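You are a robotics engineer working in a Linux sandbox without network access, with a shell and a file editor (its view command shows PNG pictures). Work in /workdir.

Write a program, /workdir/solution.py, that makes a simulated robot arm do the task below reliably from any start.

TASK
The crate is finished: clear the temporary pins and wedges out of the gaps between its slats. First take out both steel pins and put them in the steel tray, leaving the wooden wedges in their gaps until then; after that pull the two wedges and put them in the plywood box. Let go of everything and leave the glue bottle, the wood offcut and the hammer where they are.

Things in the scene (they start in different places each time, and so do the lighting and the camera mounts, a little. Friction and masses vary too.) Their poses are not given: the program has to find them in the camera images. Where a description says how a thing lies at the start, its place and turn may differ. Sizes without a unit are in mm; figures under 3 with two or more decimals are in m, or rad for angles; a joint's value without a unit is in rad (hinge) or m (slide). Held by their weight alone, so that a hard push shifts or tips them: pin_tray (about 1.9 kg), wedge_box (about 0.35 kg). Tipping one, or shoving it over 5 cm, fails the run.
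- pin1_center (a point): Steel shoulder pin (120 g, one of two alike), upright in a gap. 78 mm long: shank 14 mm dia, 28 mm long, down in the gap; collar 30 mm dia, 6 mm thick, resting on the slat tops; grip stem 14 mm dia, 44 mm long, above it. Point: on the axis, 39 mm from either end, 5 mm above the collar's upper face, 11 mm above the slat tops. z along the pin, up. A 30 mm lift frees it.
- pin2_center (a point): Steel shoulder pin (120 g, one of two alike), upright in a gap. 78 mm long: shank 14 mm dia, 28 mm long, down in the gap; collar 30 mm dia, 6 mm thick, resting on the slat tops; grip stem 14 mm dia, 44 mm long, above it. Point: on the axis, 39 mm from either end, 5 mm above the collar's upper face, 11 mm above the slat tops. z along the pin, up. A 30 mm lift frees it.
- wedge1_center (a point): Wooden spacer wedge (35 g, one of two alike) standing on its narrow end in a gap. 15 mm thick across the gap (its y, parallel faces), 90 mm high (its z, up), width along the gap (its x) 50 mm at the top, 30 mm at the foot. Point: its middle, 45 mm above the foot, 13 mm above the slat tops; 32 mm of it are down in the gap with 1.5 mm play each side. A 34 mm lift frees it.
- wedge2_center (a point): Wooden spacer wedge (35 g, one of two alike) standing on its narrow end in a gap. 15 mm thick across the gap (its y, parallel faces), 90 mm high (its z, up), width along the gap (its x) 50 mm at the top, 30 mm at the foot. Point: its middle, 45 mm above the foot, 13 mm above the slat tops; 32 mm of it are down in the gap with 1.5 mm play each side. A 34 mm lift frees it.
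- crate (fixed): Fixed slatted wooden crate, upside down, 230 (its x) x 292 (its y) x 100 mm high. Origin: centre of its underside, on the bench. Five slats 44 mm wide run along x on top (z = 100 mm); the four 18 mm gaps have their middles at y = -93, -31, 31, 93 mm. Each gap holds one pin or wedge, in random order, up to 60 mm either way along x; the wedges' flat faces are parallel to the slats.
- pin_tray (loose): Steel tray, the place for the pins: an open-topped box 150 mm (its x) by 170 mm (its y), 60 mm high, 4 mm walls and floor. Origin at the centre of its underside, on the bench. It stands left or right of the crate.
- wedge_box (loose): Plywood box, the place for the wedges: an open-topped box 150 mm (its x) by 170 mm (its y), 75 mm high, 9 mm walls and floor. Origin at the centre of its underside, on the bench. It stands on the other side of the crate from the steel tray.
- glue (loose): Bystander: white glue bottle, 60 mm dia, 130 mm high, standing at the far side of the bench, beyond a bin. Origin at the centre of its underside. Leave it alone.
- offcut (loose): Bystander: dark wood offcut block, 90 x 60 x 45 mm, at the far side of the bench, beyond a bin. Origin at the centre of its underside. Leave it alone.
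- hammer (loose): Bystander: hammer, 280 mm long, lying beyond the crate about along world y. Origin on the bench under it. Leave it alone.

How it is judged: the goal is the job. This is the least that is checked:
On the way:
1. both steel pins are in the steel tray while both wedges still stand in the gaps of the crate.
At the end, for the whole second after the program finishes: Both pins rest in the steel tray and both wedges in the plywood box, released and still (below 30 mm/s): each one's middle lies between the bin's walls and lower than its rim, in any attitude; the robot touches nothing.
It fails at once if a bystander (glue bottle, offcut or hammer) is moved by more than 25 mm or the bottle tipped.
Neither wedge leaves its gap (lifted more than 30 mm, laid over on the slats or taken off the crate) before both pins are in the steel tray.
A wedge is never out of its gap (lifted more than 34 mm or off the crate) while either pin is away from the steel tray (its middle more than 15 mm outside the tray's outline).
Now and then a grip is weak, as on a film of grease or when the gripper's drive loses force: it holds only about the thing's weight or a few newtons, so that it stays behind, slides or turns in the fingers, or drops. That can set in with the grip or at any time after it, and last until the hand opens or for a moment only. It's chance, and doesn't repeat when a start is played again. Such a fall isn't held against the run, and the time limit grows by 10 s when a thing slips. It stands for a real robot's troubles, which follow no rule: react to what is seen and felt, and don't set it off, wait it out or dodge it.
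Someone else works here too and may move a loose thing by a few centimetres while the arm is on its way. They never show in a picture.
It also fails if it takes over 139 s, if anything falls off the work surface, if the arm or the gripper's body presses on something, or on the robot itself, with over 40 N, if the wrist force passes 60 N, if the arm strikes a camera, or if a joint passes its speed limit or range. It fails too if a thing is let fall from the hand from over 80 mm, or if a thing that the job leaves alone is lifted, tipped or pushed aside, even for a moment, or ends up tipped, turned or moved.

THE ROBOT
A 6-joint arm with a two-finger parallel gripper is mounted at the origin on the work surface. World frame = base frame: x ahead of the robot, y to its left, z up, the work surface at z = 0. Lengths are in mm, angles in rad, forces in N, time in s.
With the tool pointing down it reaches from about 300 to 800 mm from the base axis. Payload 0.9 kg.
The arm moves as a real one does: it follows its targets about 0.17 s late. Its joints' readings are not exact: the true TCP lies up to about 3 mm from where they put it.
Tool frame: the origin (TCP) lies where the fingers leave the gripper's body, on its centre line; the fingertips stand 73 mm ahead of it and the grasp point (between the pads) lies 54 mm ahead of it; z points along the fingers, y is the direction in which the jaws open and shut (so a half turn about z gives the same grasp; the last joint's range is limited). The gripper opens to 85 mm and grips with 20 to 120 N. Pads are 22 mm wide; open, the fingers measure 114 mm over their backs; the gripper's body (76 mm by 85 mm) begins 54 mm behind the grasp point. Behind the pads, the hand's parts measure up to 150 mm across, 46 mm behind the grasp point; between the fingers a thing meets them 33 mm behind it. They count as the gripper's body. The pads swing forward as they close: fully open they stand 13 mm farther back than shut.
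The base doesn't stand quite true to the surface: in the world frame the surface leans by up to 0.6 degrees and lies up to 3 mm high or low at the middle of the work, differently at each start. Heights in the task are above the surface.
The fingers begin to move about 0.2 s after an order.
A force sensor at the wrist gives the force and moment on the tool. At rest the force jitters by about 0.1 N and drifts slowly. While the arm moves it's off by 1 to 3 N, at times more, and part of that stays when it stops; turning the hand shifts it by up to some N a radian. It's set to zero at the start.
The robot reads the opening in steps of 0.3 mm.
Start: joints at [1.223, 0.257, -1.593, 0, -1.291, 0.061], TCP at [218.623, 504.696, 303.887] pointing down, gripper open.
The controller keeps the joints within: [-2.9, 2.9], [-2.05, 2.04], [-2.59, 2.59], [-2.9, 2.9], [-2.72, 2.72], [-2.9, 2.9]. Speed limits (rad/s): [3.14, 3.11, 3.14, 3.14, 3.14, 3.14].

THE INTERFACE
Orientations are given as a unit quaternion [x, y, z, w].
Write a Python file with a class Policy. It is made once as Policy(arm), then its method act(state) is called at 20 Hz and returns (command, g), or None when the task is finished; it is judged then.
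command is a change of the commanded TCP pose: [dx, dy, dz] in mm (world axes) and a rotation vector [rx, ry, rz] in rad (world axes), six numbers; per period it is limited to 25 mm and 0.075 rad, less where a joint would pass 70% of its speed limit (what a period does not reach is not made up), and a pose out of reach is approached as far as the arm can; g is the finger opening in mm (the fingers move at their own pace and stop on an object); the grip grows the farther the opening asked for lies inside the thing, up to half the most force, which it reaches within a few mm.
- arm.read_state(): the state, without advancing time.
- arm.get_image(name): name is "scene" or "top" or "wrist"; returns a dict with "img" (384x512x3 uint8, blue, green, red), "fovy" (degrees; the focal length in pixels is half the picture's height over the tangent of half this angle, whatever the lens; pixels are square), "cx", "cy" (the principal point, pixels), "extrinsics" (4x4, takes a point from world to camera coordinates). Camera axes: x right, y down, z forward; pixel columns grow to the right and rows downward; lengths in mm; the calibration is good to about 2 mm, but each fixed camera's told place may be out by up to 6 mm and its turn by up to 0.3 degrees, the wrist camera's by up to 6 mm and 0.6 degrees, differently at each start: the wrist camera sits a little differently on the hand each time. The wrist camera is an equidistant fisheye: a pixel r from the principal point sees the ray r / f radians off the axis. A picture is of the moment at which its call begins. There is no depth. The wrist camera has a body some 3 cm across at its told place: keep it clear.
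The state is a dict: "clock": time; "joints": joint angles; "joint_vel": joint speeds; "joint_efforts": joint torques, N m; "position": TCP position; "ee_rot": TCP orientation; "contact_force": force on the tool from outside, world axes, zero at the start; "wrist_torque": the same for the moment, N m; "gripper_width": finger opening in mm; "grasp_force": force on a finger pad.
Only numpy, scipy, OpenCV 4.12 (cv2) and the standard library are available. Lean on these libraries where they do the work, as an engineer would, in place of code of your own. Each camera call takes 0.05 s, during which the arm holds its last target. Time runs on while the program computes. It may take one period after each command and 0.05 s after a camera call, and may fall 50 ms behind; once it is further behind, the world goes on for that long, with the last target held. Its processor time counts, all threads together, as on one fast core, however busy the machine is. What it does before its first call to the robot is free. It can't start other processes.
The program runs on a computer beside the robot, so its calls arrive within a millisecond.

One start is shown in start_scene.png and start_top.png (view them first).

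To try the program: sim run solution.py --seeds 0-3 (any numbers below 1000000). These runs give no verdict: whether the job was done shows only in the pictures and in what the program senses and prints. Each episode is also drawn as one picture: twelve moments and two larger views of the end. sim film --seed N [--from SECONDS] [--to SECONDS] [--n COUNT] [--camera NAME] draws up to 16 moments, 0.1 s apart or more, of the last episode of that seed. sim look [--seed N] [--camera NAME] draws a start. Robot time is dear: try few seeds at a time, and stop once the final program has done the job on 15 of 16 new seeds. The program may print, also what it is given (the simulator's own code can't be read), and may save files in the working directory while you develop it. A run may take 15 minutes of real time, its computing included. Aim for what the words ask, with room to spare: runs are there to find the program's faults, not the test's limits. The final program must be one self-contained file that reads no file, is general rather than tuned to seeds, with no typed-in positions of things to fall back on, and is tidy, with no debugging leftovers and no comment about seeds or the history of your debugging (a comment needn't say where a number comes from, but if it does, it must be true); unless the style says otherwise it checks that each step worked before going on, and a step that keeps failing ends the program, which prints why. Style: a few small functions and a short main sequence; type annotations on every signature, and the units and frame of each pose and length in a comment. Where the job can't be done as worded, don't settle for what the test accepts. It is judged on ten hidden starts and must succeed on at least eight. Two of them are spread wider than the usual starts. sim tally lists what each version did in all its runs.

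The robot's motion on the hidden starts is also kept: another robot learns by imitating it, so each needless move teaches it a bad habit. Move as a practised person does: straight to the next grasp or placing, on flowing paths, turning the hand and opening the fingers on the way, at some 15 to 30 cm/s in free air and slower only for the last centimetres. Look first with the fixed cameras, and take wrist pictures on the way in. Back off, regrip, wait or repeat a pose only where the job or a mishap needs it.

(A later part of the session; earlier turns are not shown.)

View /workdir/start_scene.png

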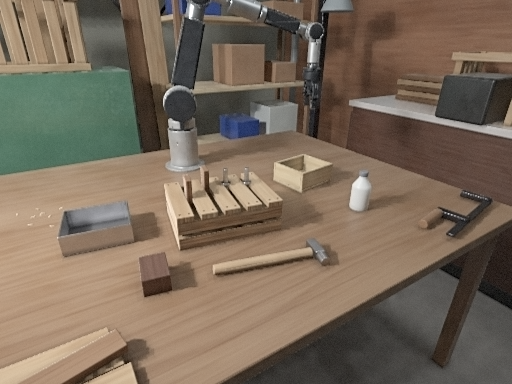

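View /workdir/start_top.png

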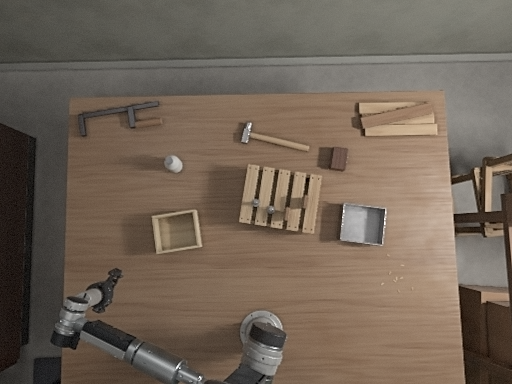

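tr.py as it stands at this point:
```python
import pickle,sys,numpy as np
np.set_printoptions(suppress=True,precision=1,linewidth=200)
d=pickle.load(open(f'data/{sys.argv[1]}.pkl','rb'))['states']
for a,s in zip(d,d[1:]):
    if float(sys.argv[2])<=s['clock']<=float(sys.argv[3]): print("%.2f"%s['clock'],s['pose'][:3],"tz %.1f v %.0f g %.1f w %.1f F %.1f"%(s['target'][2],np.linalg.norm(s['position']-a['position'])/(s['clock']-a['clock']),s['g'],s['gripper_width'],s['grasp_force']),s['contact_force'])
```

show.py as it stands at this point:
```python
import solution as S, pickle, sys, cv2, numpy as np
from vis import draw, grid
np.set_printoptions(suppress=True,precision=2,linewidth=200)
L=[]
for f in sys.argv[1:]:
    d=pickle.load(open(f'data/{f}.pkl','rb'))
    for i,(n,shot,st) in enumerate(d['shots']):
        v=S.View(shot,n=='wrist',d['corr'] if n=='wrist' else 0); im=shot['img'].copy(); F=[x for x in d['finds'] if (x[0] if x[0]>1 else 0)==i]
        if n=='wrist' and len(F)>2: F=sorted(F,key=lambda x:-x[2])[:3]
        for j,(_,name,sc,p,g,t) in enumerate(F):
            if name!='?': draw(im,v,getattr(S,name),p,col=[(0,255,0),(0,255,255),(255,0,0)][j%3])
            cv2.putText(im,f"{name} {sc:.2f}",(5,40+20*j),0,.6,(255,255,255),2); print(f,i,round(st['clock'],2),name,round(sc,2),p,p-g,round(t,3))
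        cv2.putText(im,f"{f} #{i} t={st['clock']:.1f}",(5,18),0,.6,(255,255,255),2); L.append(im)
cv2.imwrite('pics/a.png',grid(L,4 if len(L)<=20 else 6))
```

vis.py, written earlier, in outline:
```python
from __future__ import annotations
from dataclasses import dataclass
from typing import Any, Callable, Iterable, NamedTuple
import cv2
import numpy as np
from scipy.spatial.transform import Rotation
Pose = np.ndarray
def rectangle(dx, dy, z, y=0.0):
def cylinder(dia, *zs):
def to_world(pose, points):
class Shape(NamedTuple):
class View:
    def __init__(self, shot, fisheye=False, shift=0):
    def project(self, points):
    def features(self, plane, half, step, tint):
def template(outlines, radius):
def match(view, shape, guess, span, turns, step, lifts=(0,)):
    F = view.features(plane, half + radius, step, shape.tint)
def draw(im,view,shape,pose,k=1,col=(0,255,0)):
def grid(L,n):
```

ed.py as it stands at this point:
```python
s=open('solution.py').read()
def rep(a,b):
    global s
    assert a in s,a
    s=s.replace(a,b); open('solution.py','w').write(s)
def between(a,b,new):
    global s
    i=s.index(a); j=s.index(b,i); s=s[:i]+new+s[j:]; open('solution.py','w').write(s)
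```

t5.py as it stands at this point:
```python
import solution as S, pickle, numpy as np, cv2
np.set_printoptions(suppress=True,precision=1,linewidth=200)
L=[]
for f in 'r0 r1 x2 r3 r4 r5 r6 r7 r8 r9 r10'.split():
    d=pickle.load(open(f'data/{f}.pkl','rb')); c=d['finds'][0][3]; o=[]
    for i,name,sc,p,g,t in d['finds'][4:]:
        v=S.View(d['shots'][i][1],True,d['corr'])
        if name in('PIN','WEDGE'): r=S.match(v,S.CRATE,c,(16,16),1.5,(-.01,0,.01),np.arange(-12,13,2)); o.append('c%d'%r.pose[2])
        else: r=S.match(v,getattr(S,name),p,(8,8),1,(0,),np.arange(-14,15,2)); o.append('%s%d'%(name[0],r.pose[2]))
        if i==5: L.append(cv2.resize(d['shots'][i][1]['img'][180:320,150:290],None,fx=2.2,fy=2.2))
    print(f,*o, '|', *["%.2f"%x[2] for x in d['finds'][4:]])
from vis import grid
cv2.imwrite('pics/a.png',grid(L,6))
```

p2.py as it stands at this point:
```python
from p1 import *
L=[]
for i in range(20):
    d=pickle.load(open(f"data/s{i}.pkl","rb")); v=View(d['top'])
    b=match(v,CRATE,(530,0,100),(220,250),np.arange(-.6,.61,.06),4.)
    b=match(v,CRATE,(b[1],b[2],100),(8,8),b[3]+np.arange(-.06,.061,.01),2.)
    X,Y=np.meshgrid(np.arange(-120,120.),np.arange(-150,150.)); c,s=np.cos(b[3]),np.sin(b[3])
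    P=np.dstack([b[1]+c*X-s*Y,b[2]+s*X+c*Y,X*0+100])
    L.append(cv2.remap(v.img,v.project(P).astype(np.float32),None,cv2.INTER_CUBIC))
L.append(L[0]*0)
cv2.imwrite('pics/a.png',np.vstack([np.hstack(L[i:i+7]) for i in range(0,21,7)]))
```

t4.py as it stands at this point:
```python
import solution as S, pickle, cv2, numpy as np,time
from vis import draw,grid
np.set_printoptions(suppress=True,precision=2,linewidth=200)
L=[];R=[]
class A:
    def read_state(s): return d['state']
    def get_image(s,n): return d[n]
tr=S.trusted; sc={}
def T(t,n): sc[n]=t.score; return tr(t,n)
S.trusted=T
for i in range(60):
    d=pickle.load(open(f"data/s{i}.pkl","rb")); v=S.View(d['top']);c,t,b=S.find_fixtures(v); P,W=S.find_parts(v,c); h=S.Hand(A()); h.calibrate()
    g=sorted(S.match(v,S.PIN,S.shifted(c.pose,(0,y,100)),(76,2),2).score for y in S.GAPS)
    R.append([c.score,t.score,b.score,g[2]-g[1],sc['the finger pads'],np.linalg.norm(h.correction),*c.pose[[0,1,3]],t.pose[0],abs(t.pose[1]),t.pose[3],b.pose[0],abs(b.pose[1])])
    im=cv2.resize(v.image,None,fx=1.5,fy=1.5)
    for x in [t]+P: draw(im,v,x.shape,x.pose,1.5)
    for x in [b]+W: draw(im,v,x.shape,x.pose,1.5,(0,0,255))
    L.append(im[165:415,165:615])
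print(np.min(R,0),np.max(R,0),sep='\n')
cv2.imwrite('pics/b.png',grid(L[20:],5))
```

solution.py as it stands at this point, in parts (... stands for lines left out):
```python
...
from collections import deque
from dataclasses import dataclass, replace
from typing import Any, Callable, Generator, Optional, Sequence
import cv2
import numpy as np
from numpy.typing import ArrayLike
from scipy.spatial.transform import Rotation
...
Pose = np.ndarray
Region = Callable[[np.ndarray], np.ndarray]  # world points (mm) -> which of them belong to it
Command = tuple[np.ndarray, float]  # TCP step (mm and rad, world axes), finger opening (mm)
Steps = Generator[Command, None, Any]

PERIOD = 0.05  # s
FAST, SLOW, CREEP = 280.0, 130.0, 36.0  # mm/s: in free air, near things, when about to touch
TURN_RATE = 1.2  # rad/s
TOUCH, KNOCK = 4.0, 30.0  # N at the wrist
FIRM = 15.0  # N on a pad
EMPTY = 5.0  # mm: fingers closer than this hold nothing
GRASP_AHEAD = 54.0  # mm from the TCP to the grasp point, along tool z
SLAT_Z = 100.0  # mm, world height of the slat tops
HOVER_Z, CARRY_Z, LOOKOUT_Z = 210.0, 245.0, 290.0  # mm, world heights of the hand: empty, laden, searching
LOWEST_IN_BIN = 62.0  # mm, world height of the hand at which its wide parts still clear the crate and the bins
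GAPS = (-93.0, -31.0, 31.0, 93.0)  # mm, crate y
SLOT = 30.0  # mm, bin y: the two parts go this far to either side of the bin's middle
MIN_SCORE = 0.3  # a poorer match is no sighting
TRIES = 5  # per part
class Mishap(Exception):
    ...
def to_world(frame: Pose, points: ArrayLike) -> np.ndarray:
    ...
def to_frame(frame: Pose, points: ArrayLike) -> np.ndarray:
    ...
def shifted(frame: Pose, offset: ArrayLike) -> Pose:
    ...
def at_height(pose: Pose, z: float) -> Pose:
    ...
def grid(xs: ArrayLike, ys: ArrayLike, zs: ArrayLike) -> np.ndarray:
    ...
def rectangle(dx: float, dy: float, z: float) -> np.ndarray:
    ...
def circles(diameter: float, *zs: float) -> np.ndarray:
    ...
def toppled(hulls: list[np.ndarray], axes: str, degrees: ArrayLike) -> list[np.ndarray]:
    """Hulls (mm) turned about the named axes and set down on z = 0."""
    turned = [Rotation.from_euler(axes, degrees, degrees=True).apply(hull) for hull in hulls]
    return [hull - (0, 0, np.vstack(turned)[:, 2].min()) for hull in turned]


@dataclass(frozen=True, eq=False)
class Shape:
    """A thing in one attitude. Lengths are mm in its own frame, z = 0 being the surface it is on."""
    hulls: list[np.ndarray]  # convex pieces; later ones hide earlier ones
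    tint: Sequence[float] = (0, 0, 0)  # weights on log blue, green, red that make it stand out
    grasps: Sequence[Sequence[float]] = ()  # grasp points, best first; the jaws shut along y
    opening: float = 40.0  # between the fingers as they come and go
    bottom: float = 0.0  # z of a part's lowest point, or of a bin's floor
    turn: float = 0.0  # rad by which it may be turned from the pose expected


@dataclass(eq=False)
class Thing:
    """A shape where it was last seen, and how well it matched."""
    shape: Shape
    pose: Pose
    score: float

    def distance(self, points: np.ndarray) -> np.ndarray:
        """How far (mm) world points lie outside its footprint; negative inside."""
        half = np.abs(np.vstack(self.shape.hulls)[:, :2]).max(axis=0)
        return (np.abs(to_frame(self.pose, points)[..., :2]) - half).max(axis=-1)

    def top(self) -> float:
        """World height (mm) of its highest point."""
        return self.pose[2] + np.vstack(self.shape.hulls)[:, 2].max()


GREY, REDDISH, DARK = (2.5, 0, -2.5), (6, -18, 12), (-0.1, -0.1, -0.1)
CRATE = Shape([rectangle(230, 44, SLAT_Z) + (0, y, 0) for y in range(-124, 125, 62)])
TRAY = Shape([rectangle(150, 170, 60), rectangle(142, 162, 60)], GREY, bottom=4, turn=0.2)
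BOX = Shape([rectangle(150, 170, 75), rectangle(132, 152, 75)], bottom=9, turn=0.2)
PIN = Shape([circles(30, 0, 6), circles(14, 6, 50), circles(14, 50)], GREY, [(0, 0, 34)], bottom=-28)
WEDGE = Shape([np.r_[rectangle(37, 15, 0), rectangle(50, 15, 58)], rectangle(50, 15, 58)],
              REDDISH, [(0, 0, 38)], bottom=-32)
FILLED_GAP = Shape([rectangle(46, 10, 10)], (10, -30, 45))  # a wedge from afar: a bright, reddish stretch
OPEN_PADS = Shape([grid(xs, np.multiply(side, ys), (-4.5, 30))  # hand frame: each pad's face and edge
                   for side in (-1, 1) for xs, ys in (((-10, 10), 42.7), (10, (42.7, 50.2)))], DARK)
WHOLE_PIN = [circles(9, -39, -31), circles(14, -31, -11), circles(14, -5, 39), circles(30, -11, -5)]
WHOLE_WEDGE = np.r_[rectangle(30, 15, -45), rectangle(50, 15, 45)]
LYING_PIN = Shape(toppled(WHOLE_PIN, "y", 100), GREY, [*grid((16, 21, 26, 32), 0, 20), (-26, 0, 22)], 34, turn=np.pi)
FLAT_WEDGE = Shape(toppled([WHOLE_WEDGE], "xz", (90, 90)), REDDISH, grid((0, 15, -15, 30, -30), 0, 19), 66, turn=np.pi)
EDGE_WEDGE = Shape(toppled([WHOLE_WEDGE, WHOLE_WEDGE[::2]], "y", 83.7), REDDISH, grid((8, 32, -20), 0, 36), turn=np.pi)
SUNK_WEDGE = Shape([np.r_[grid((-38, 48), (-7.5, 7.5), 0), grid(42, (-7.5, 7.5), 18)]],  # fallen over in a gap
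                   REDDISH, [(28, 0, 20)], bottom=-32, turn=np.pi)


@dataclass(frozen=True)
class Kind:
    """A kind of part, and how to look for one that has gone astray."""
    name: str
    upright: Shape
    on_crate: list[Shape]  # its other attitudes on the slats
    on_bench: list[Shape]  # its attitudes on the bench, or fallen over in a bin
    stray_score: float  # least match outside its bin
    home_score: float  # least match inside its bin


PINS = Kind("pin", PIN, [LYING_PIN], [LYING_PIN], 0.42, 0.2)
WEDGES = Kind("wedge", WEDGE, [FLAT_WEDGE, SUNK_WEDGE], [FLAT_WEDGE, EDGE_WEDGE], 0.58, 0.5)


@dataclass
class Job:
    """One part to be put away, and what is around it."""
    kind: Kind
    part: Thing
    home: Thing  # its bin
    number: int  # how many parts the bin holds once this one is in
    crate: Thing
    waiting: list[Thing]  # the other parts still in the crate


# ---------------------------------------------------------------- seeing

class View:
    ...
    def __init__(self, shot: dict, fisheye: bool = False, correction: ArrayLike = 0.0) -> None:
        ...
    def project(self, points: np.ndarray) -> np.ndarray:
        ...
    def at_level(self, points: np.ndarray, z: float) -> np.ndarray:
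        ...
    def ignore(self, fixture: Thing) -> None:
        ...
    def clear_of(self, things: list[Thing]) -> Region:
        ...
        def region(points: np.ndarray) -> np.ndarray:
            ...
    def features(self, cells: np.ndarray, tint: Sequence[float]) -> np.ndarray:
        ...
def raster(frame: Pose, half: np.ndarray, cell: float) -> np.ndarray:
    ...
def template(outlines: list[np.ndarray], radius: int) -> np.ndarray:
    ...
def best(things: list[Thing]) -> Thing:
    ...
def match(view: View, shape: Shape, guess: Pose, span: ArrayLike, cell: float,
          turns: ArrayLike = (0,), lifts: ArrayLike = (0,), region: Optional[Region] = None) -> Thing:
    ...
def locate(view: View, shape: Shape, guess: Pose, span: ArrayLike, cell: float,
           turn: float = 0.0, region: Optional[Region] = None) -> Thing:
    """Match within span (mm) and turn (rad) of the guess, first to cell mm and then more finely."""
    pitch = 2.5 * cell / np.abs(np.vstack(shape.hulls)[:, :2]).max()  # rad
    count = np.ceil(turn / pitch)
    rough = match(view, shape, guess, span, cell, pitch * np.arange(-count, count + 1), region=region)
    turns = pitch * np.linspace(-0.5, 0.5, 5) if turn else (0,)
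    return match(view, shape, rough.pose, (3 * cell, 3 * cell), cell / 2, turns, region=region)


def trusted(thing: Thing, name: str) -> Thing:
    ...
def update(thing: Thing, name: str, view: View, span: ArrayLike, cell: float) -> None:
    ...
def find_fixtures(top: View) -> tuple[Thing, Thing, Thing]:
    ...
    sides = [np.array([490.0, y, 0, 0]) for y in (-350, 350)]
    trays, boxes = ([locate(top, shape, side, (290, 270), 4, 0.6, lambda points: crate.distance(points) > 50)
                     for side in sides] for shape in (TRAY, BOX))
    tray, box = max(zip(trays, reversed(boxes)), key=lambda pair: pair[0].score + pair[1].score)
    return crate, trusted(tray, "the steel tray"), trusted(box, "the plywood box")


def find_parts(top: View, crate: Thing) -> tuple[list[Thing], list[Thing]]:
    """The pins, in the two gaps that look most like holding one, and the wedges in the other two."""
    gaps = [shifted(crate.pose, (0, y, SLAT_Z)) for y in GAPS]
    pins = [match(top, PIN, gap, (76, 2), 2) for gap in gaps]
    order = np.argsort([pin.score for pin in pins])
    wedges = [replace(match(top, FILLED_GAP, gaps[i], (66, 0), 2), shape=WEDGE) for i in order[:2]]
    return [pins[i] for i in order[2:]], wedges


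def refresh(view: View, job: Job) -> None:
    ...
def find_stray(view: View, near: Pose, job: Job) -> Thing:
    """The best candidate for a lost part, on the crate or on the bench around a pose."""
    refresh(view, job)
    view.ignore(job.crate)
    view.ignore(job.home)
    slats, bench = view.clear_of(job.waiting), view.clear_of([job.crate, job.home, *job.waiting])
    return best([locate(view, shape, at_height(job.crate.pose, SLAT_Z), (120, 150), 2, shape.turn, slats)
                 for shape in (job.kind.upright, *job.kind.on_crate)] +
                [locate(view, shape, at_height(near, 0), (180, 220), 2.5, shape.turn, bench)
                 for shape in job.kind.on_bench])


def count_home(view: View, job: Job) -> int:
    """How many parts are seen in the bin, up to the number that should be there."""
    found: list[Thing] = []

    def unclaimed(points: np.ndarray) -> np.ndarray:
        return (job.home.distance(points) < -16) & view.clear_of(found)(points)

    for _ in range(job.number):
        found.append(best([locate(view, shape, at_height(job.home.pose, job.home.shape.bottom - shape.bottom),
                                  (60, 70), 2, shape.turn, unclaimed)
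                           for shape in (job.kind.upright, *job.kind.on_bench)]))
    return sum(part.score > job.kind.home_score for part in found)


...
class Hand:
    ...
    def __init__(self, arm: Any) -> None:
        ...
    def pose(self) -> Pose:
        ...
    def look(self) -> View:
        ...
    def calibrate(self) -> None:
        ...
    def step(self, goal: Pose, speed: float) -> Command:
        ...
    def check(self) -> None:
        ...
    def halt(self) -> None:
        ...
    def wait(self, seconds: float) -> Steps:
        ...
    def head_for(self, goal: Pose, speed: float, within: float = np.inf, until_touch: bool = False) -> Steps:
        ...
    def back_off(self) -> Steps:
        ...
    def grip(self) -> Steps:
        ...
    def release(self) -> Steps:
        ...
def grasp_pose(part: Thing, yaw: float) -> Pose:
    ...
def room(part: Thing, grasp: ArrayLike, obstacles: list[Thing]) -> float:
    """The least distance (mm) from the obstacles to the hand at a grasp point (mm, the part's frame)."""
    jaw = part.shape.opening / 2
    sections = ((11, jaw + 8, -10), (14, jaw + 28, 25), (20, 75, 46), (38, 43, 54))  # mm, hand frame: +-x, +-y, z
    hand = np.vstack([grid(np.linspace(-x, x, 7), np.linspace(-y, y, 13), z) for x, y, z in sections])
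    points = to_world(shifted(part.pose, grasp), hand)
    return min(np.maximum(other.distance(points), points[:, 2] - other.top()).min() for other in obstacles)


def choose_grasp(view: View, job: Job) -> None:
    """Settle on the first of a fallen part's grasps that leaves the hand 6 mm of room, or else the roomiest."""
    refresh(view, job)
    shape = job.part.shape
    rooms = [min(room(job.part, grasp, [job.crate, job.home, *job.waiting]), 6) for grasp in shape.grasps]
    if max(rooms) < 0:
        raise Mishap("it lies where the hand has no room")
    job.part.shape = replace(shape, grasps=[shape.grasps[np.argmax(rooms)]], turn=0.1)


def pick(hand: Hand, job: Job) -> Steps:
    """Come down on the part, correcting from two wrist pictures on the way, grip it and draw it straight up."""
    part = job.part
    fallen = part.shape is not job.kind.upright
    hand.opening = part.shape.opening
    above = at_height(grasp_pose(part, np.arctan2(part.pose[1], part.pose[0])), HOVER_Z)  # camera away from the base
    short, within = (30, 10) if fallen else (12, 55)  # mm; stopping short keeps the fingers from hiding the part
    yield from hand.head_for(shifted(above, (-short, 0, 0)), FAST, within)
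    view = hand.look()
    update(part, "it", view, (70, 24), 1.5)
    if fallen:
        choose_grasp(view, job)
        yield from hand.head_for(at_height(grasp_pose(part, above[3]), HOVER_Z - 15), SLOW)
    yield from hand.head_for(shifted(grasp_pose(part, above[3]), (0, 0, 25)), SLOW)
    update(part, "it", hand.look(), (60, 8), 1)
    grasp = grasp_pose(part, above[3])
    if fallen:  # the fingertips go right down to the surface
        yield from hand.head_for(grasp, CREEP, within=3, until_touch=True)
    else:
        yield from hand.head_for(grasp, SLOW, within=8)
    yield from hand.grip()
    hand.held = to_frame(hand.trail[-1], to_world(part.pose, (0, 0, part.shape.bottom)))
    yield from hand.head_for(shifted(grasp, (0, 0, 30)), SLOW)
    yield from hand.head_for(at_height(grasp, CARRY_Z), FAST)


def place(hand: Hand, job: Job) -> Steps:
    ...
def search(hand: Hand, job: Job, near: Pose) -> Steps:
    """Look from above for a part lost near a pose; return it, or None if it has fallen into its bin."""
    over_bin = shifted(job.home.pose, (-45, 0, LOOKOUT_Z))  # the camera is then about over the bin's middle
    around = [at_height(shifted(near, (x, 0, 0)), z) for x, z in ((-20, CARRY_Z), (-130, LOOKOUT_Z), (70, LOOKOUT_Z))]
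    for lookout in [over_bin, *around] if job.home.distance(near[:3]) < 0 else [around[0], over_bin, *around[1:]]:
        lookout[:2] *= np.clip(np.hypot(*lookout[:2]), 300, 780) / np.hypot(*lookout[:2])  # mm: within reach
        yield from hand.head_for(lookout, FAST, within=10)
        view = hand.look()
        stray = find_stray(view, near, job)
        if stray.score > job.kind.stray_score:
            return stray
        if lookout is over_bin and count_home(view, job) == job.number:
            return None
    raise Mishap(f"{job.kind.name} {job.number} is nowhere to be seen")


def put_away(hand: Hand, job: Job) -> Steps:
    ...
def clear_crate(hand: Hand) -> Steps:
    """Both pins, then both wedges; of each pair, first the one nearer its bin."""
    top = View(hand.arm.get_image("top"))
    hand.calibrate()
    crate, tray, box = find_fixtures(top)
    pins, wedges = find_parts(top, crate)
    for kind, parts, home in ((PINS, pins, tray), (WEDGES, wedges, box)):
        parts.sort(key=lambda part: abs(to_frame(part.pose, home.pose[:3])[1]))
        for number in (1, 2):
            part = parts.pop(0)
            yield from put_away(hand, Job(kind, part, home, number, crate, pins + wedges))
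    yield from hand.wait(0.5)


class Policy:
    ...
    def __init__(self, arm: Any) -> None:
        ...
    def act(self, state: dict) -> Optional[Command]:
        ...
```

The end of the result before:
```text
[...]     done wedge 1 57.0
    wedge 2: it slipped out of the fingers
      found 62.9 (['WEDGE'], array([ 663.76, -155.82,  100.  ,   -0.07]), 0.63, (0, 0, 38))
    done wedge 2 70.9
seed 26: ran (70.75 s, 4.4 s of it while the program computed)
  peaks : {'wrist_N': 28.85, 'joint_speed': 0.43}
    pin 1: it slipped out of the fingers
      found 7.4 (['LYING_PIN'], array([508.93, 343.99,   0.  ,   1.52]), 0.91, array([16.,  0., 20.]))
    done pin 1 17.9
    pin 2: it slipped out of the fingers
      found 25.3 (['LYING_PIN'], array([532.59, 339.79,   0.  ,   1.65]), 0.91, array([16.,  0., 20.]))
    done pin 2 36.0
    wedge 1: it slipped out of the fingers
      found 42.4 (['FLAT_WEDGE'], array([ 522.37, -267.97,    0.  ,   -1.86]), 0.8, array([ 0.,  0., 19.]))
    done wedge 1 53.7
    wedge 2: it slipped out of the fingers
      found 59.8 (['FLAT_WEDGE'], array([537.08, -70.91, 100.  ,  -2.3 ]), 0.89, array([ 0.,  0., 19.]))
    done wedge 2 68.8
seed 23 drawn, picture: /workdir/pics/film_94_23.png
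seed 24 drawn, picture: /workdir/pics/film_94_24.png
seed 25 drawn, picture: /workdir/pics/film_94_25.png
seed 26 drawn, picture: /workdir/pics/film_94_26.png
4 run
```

```bash
cd /workdir; for s in 23 25; do python3 tr.py i$s 0 90 | awk -F'[][]' '{split($4,a," "); if (a[3]>11) print}' | awk 'NR%2'; done; python3 show.py i25 >/dev/null; cat > ends.py <<'E'
import cv2,sys,re,numpy as np
from vis import grid
L=[]
for s,f in re.findall(r"seed (\d+) drawn, picture: (\S+)",open('out.txt').read()):
    im=cv2.imread(f)[675:]; im=np.hstack([cv2.resize(im[:,:600],(400,300)),cv2.resize(im[110:340,700:1110],(535,300),interpolation=cv2.INTER_CUBIC)]); cv2.putText(im,s,(5,40),0,1,(255,255,255),2); L.append(im)
cv2.imwrite('pics/e.png',grid(L,2))
E
python3 ends.py
```

View /workdir/pics/a.png

View /workdir/pics/e.png

```text
12.55 [ 544.  -261.3   21.9] tz 20.0 v 6 g 0.0 w 34.1 F 7.1 [-4.   1.1 14.2]
12.65 [ 544.  -261.3   21.9] tz 20.0 v 0 g 0.0 w 34.1 F 7.1 [-4.7  1.4 14.2]
12.75 [ 546.2 -261.3   22.3] tz 20.0 v 38 g 0.0 w 28.4 F 13.4 [ 8.  12.5 26.8]
12.85 [ 547.1 -262.1   22.9] tz 26.2 v 8 g 0.0 w 13.6 F 17.8 [-3.6  0.9 28.8]
30.02 [ 555.6 -252.8   21.9] tz 20.0 v 6 g 0.0 w 34.1 F 7.0 [-4.4  0.9 14. ]
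30.12 [ 555.6 -252.8   21.9] tz 20.0 v 0 g 0.0 w 34.1 F 7.1 [-5.1  1.4 14.2]
30.23 [ 557.7 -252.7   22.3] tz 20.0 v 36 g 0.0 w 28.4 F 13.0 [ 5.8  8.9 26.5]
30.32 [ 558.5 -253.3   22.9] tz 25.1 v 5 g 0.0 w 13.3 F 25.2 [-2.8 -0.3 34.3]
30.43 [ 558.6 -253.3   23.1] tz 29.4 v 2 g 0.0 w 11.9 F 60.3 [-0.4  2.9 23.5]
47.23 [567.5 247.   20.1] tz 19.7 v 0 g 0.0 w 39.8 F 56.9 [-1.5 -0.7 24.8]
47.33 [567.5 247.   20.1] tz 23.7 v 0 g 0.0 w 39.8 F 56.9 [-1.5 -0.7 25. ]
47.43 [567.5 247.   20.1] tz 32.6 v 2 g 0.0 w 39.8 F 58.0 [ 0.  -0.3 15.3]
64.58 [498.8 212.5  20.1] tz 22.3 v 0 g 0.0 w 42.9 F 56.4 [-3.3 -0.6 30. ]
64.68 [498.9 212.5  20.1] tz 26.6 v 0 g 0.0 w 42.9 F 56.7 [-3.7 -1.8 28.3]
35.35 [ 373.9 -267.    21.1] tz 23.4 v 14 g 0.0 w 21.0 F 19.6 [-5.4  4.1 39.9]
35.45 [ 374.3 -267.3   21.5] tz 27.7 v 4 g 0.0 w 11.9 F 60.8 [-1.6 -0.3 28.3]
51.76 [715.1 216.3  20.2] tz 19.1 v 10 g 0.0 w 39.5 F 59.2 [ 1.8  1.1 13.2]
51.86 [715.1 216.3  20.1] tz 21.1 v 0 g 0.0 w 39.5 F 57.6 [-0.7  1.3 19.6]
51.96 [715.1 216.3  20.1] tz 27.6 v 0 g 0.0 w 39.5 F 57.6 [-0.7  1.2 19.6]
```

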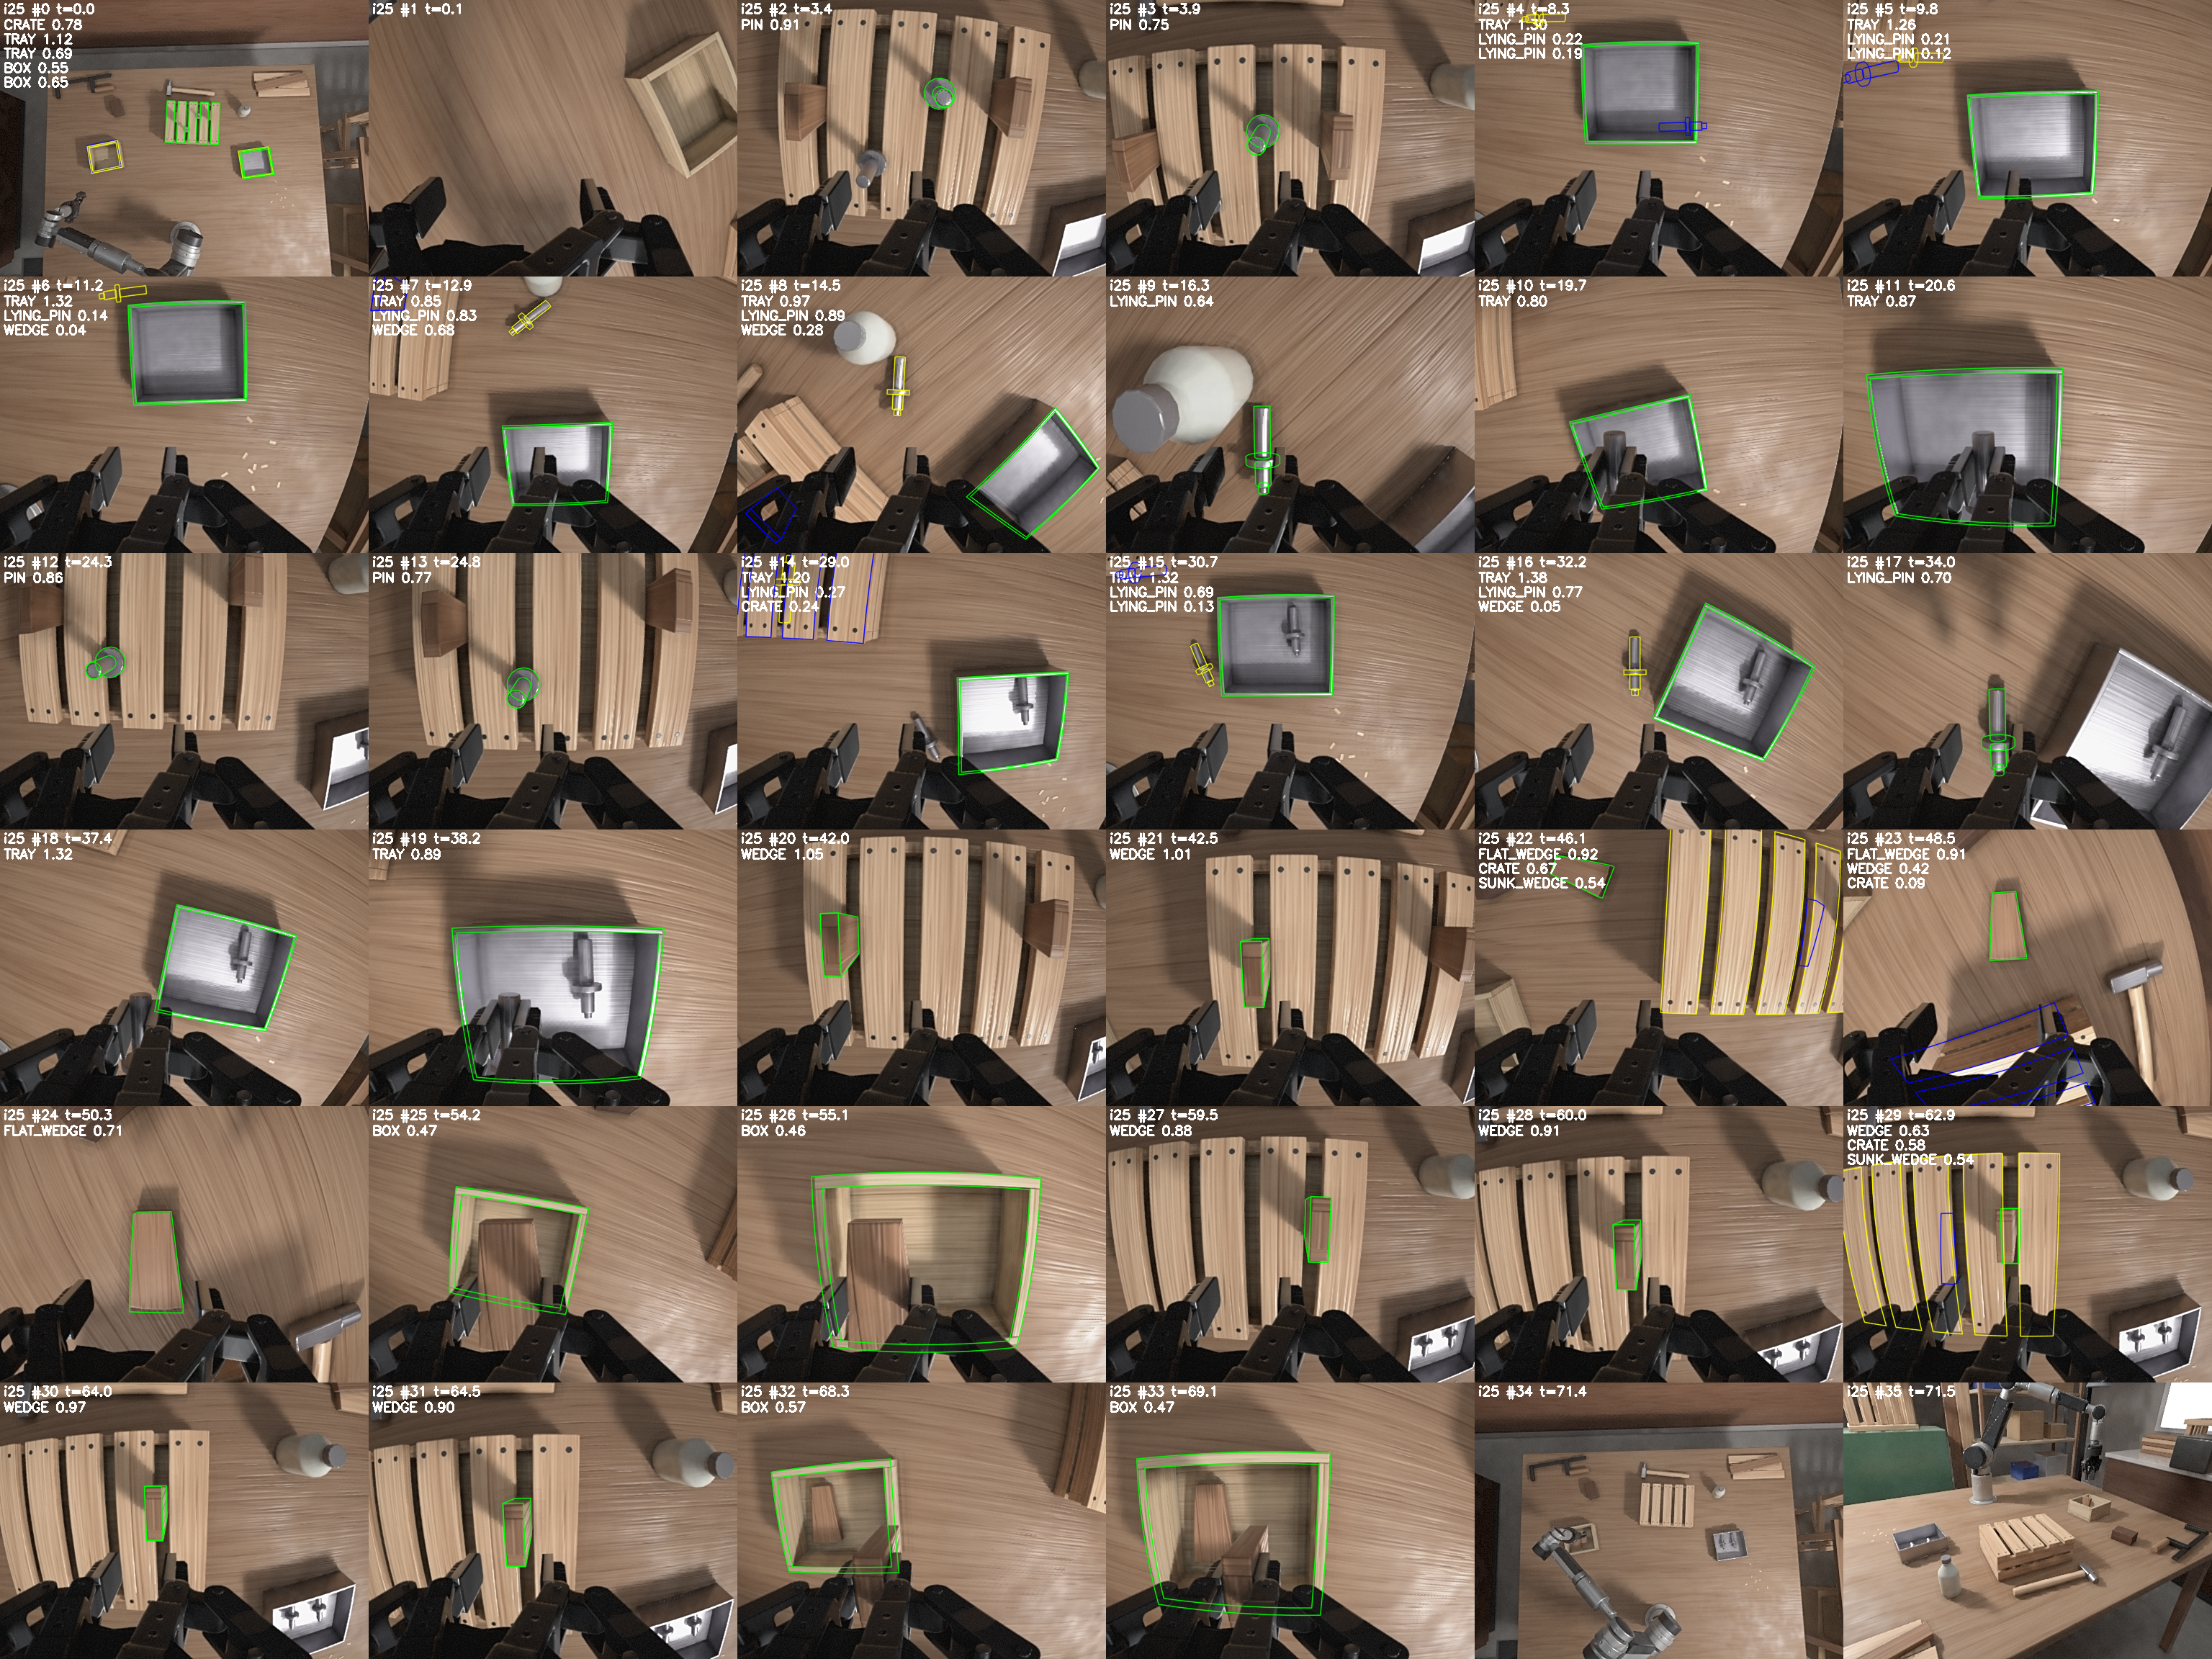

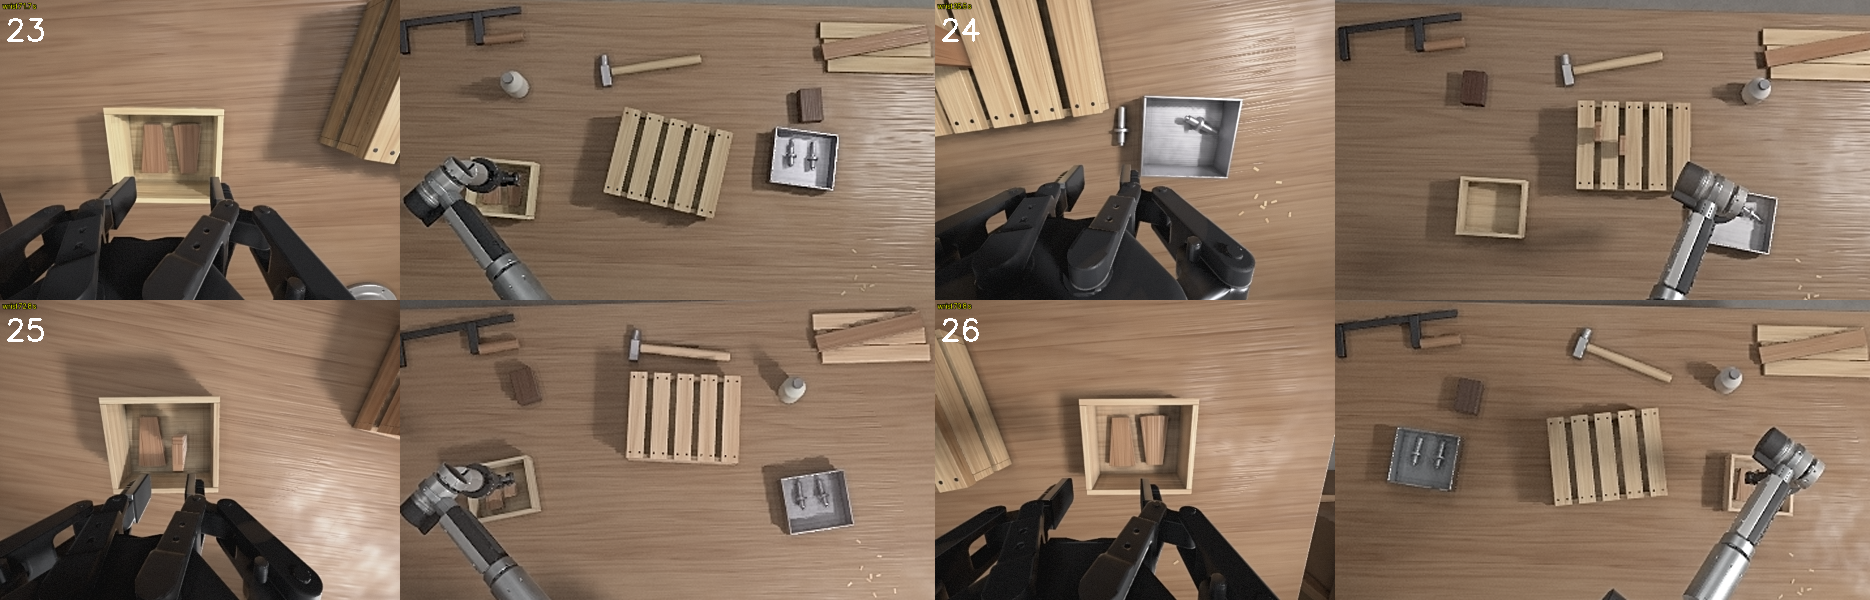

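```bash
cd /workdir; python3 - <<'E'
from ed import *
rep('''    if fallen:  # the fingertips go right down to the surface
        yield from hand.head_for(grasp, CREEP, within=3, until_touch=True)
''','''    if fallen:  # feel for the surface, then leave the pads room to swing forward
        yield from hand.head_for(shifted(grasp, (0, 0, -5)), CREEP, within=3, until_touch=True)
        yield from hand.head_for(at_height(grasp, hand.pose()[2] + 3), CREEP)
''')
rep("FIRM = 15.0","FIRM = 25.0")
rep("GREY, REDDISH, DARK = (2.5, 0, -2.5), (6, -18, 12), (-0.1, -0.1, -0.1)","GREY, WHITE, REDDISH, DARK = (2.5, 0, -2.5), (3.5, 0, -2.5), (6, -18, 12), (-0.1, -0.1, -0.1)")
rep("PIN = Shape([circles(30, 0, 6)","BOTTLE = Shape([circles(60, 0, 90), circles(28, 130)], WHITE)\nPIN = Shape([circles(30, 0, 6)")
rep("    crate: Thing\n    waiting","    crate: Thing\n    bottle: Thing\n    waiting")
rep("""the other parts still in the crate
""",'''the other parts still in the crate

    def obstacles(self) -> list[Thing]:
        """What may hide a fallen part, or be in the hand's way."""
        return [self.crate, self.home, self.bottle, *self.waiting]
''')
rep("[job.crate, job.home, *job.waiting]","job.obstacles()")
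rep("    pins, wedges = find_parts(top, crate)\n","    pins, wedges = find_parts(top, crate)\n    bottle = find_bottle(top, [crate, tray, box])\n")
rep("number, crate, pins","number, crate, bottle, pins")
rep("def find_parts",'''def find_bottle(top: View, fixtures: list[Thing]) -> Thing:
    """The glue bottle, searched for over the far side of the bench (mm, world)."""
    return match(top, BOTTLE, np.array([750.0, 0, 0, 0]), (200, 560), 4,
                 region=lambda points: np.all([fixture.distance(points) > 20 for fixture in fixtures], axis=0))


def find_parts'''.replace("return match(","return locate(").replace("                 region","                  region"))
rep("(38, 43, 54))  # mm, hand frame: +-x, +-y, z","(38, 43, 54))  # mm, hand frame: +-x, +-y, z")
between("    for _ in range(job.number):","    return sum(part.score",'''    shapes = [replace(shape, tint=np.subtract(shape.tint, job.home.shape.tint))  # grey on grey tells nothing
              for shape in (job.kind.upright, *job.kind.on_bench)]
    for _ in range(job.number):
        found.append(best([locate(view, shape, at_height(job.home.pose, job.home.shape.bottom - shape.bottom),
                                  (60, 70), 2, shape.turn, unclaimed) for shape in shapes]))
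''')
E
cat > t8.py <<'E'
import solution as S, pickle, numpy as np, cv2
from vis import draw,grid
from multiprocessing import Pool
def job(a):
    f,i,k=a
    d=pickle.load(open(f'data/{f}.pkl','rb')); top=S.View(d['shots'][0][1]); c,t,b=S.find_fixtures(top)
    J=S.Job((S.PINS,S.WEDGES)[k],None,(t,b)[k],2,c,S.find_bottle(top,[c,t,b]),[])
    v=S.View(d['shots'][i][1],True,d['corr']); S.refresh(v,J); v.ignore(c); v.ignore(J.home); im=d['shots'][i][1]['img'].copy(); R=[]
    ob=S.best
    import inspect
    def B(x):
        r=ob(x)
        if inspect.stack()[1].function=='count_home': R.append(r)
        return r
    S.best=B; S.count_home(v,J); S.best=ob
    for r in R: draw(im,v,r.shape,r.pose)
    cv2.putText(im,f"{f}#{i} "+" ".join("%.2f"%r.score for r in R),(5,18),0,.6,(255,255,255),2); return im[:260]
def up(a):
    f,i,sh=a; sh=getattr(S,sh)
    d=pickle.load(open(f'data/{f}.pkl','rb')); c=S.Thing(S.CRATE,d['finds'][0][3],1)
    v=S.View(d['shots'][i][1],True,d['corr']); s=S.locate(v,S.CRATE,c.pose,(40,40),3); v.ignore(s); ex=[]
    for k in range(3): ex.append(S.locate(v,sh,S.at_height(s.pose,100),(120,150),2,0,v.clear_of(ex)))
    return f,i,round(s.score,2),(s.pose-c.pose)[:2].round().tolist(),a[2],sorted([round(e.score,2) for e in ex])
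A=[('d12',5,0),('d12',9,0),('d14',9,0),('d15',9,0),('d16',5,0),('d17',5,0),('i25',4,0),('i25',6,0),('i25',15,0),('i24',4,0),('d18',9,0),('r0',9,0),('r1',9,0),('r7',9,0),('r8',9,0),('r9',5,0),('d12',13,1),('d14',13,1),('d15',17,1),('r0',17,1)]
with Pool(4) as p:
    cv2.imwrite('pics/a.png',grid(p.map(job,A),4))
    for r in p.map(up,[(f,i,s) for i,s in((6,'PIN'),(14,'WEDGE'),(15,'WEDGE')) for f in 'r0 r1 r7 r8 r9 r10 x4'.split()]+[('i25',29,'WEDGE'),('d17',17,'WEDGE'),('d16',17,'WEDGE'),('d12',17,'WEDGE'),('d14',17,'WEDGE'),('d13',9,'PIN'),('d16',9,'PIN')]): print(r)
L=[]
for i in range(60):
    top=S.View(pickle.load(open(f"data/s{i}.pkl","rb"))['top']); b=S.find_bottle(top,list(S.find_fixtures(top))); u=top.project(b.pose[None,:3]+(0,0,60))[0]
    im=cv2.resize(top.image,None,fx=3,fy=3);draw(im,top,b.shape,b.pose,3); L.append(cv2.getRectSubPix(im,(100,100),tuple(u*3)))
cv2.imwrite('pics/b.png',grid(L,12))
E
OMP_NUM_THREADS=1 python3 t8.py
```

View /workdir/pics/a.png

View /workdir/pics/b.png

```text
('r0', 6, 0.63, [-2.0, -1.0], 'PIN', [0.09, 0.14, 0.8])
('r1', 6, 0.59, [9.0, -12.0], 'PIN', [0.02, 0.13, 0.75])
('r7', 6, 0.61, [2.0, 1.0], 'PIN', [0.17, 0.19, 0.84])
('r8', 6, 0.58, [0.0, 0.0], 'PIN', [0.17, 0.21, 0.46])
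('r9', 6, 0.4, [-5.0, -4.0], 'PIN', [0.06, 0.15, 0.37])
('r10', 6, 0.42, [3.0, -2.0], 'PIN', [0.02, 0.16, 0.88])
('x4', 6, 0.37, [5.0, 0.0], 'PIN', [0.12, 0.17, 0.76])
('r0', 14, 0.63, [-0.0, -1.0], 'WEDGE', [0.5, 0.56, 0.95])
('r1', 14, 0.72, [9.0, -10.0], 'WEDGE', [0.19, 0.21, 0.89])
('r7', 14, 0.64, [2.0, 1.0], 'WEDGE', [0.25, 0.5, 0.61])
('r8', 14, 0.67, [3.0, 2.0], 'WEDGE', [0.17, 0.33, 0.55])
('r9', 14, 0.55, [-6.0, -2.0], 'WEDGE', [0.2, 0.23, 0.25])
('r10', 14, 0.63, [3.0, -1.0], 'WEDGE', [0.22, 0.27, 1.03])
('x4', 14, 0.5, [6.0, 0.0], 'WEDGE', [0.15, 0.25, 0.91])
('r0', 15, 0.68, [-0.0, -1.0], 'WEDGE', [0.24, 0.4, 0.66])
('r1', 15, 0.6, [7.0, -10.0], 'WEDGE', [0.11, 0.15, 1.13])
('r7', 15, 0.48, [1.0, -0.0], 'WEDGE', [0.28, 0.32, 0.34])
('r8', 15, 0.69, [3.0, 3.0], 'WEDGE', [0.35, 0.43, 0.82])
('r9', 15, 0.54, [-6.0, -2.0], 'WEDGE', [0.16, 0.28, 0.32])
('r10', 15, 0.51, [3.0, -1.0], 'WEDGE', [0.23, 0.24, 0.99])
('x4', 15, 0.41, [5.0, 0.0], 'WEDGE', [0.32, 0.38, 1.13])
('i25', 29, 0.58, [9.0, -2.0], 'WEDGE', [0.35, 0.35, 0.83])
('d17', 17, 0.45, [11.0, -13.0], 'WEDGE', [0.08, 0.22, 0.3])
('d16', 17, 0.64, [5.0, 4.0], 'WEDGE', [0.2, 0.23, 0.35])
('d12', 17, 0.64, [1.0, -3.0], 'WEDGE', [0.02, 0.05, 0.62])
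('d14', 17, 0.76, [7.0, -6.0], 'WEDGE', [0.24, 0.28, 0.29])
('d13', 9, 0.74, [-2.0, -6.0], 'PIN', [0.11, 0.18, 0.26])
('d16', 9, 0.69, [5.0, 4.0], 'PIN', [0.17, 0.2, 0.23])
```

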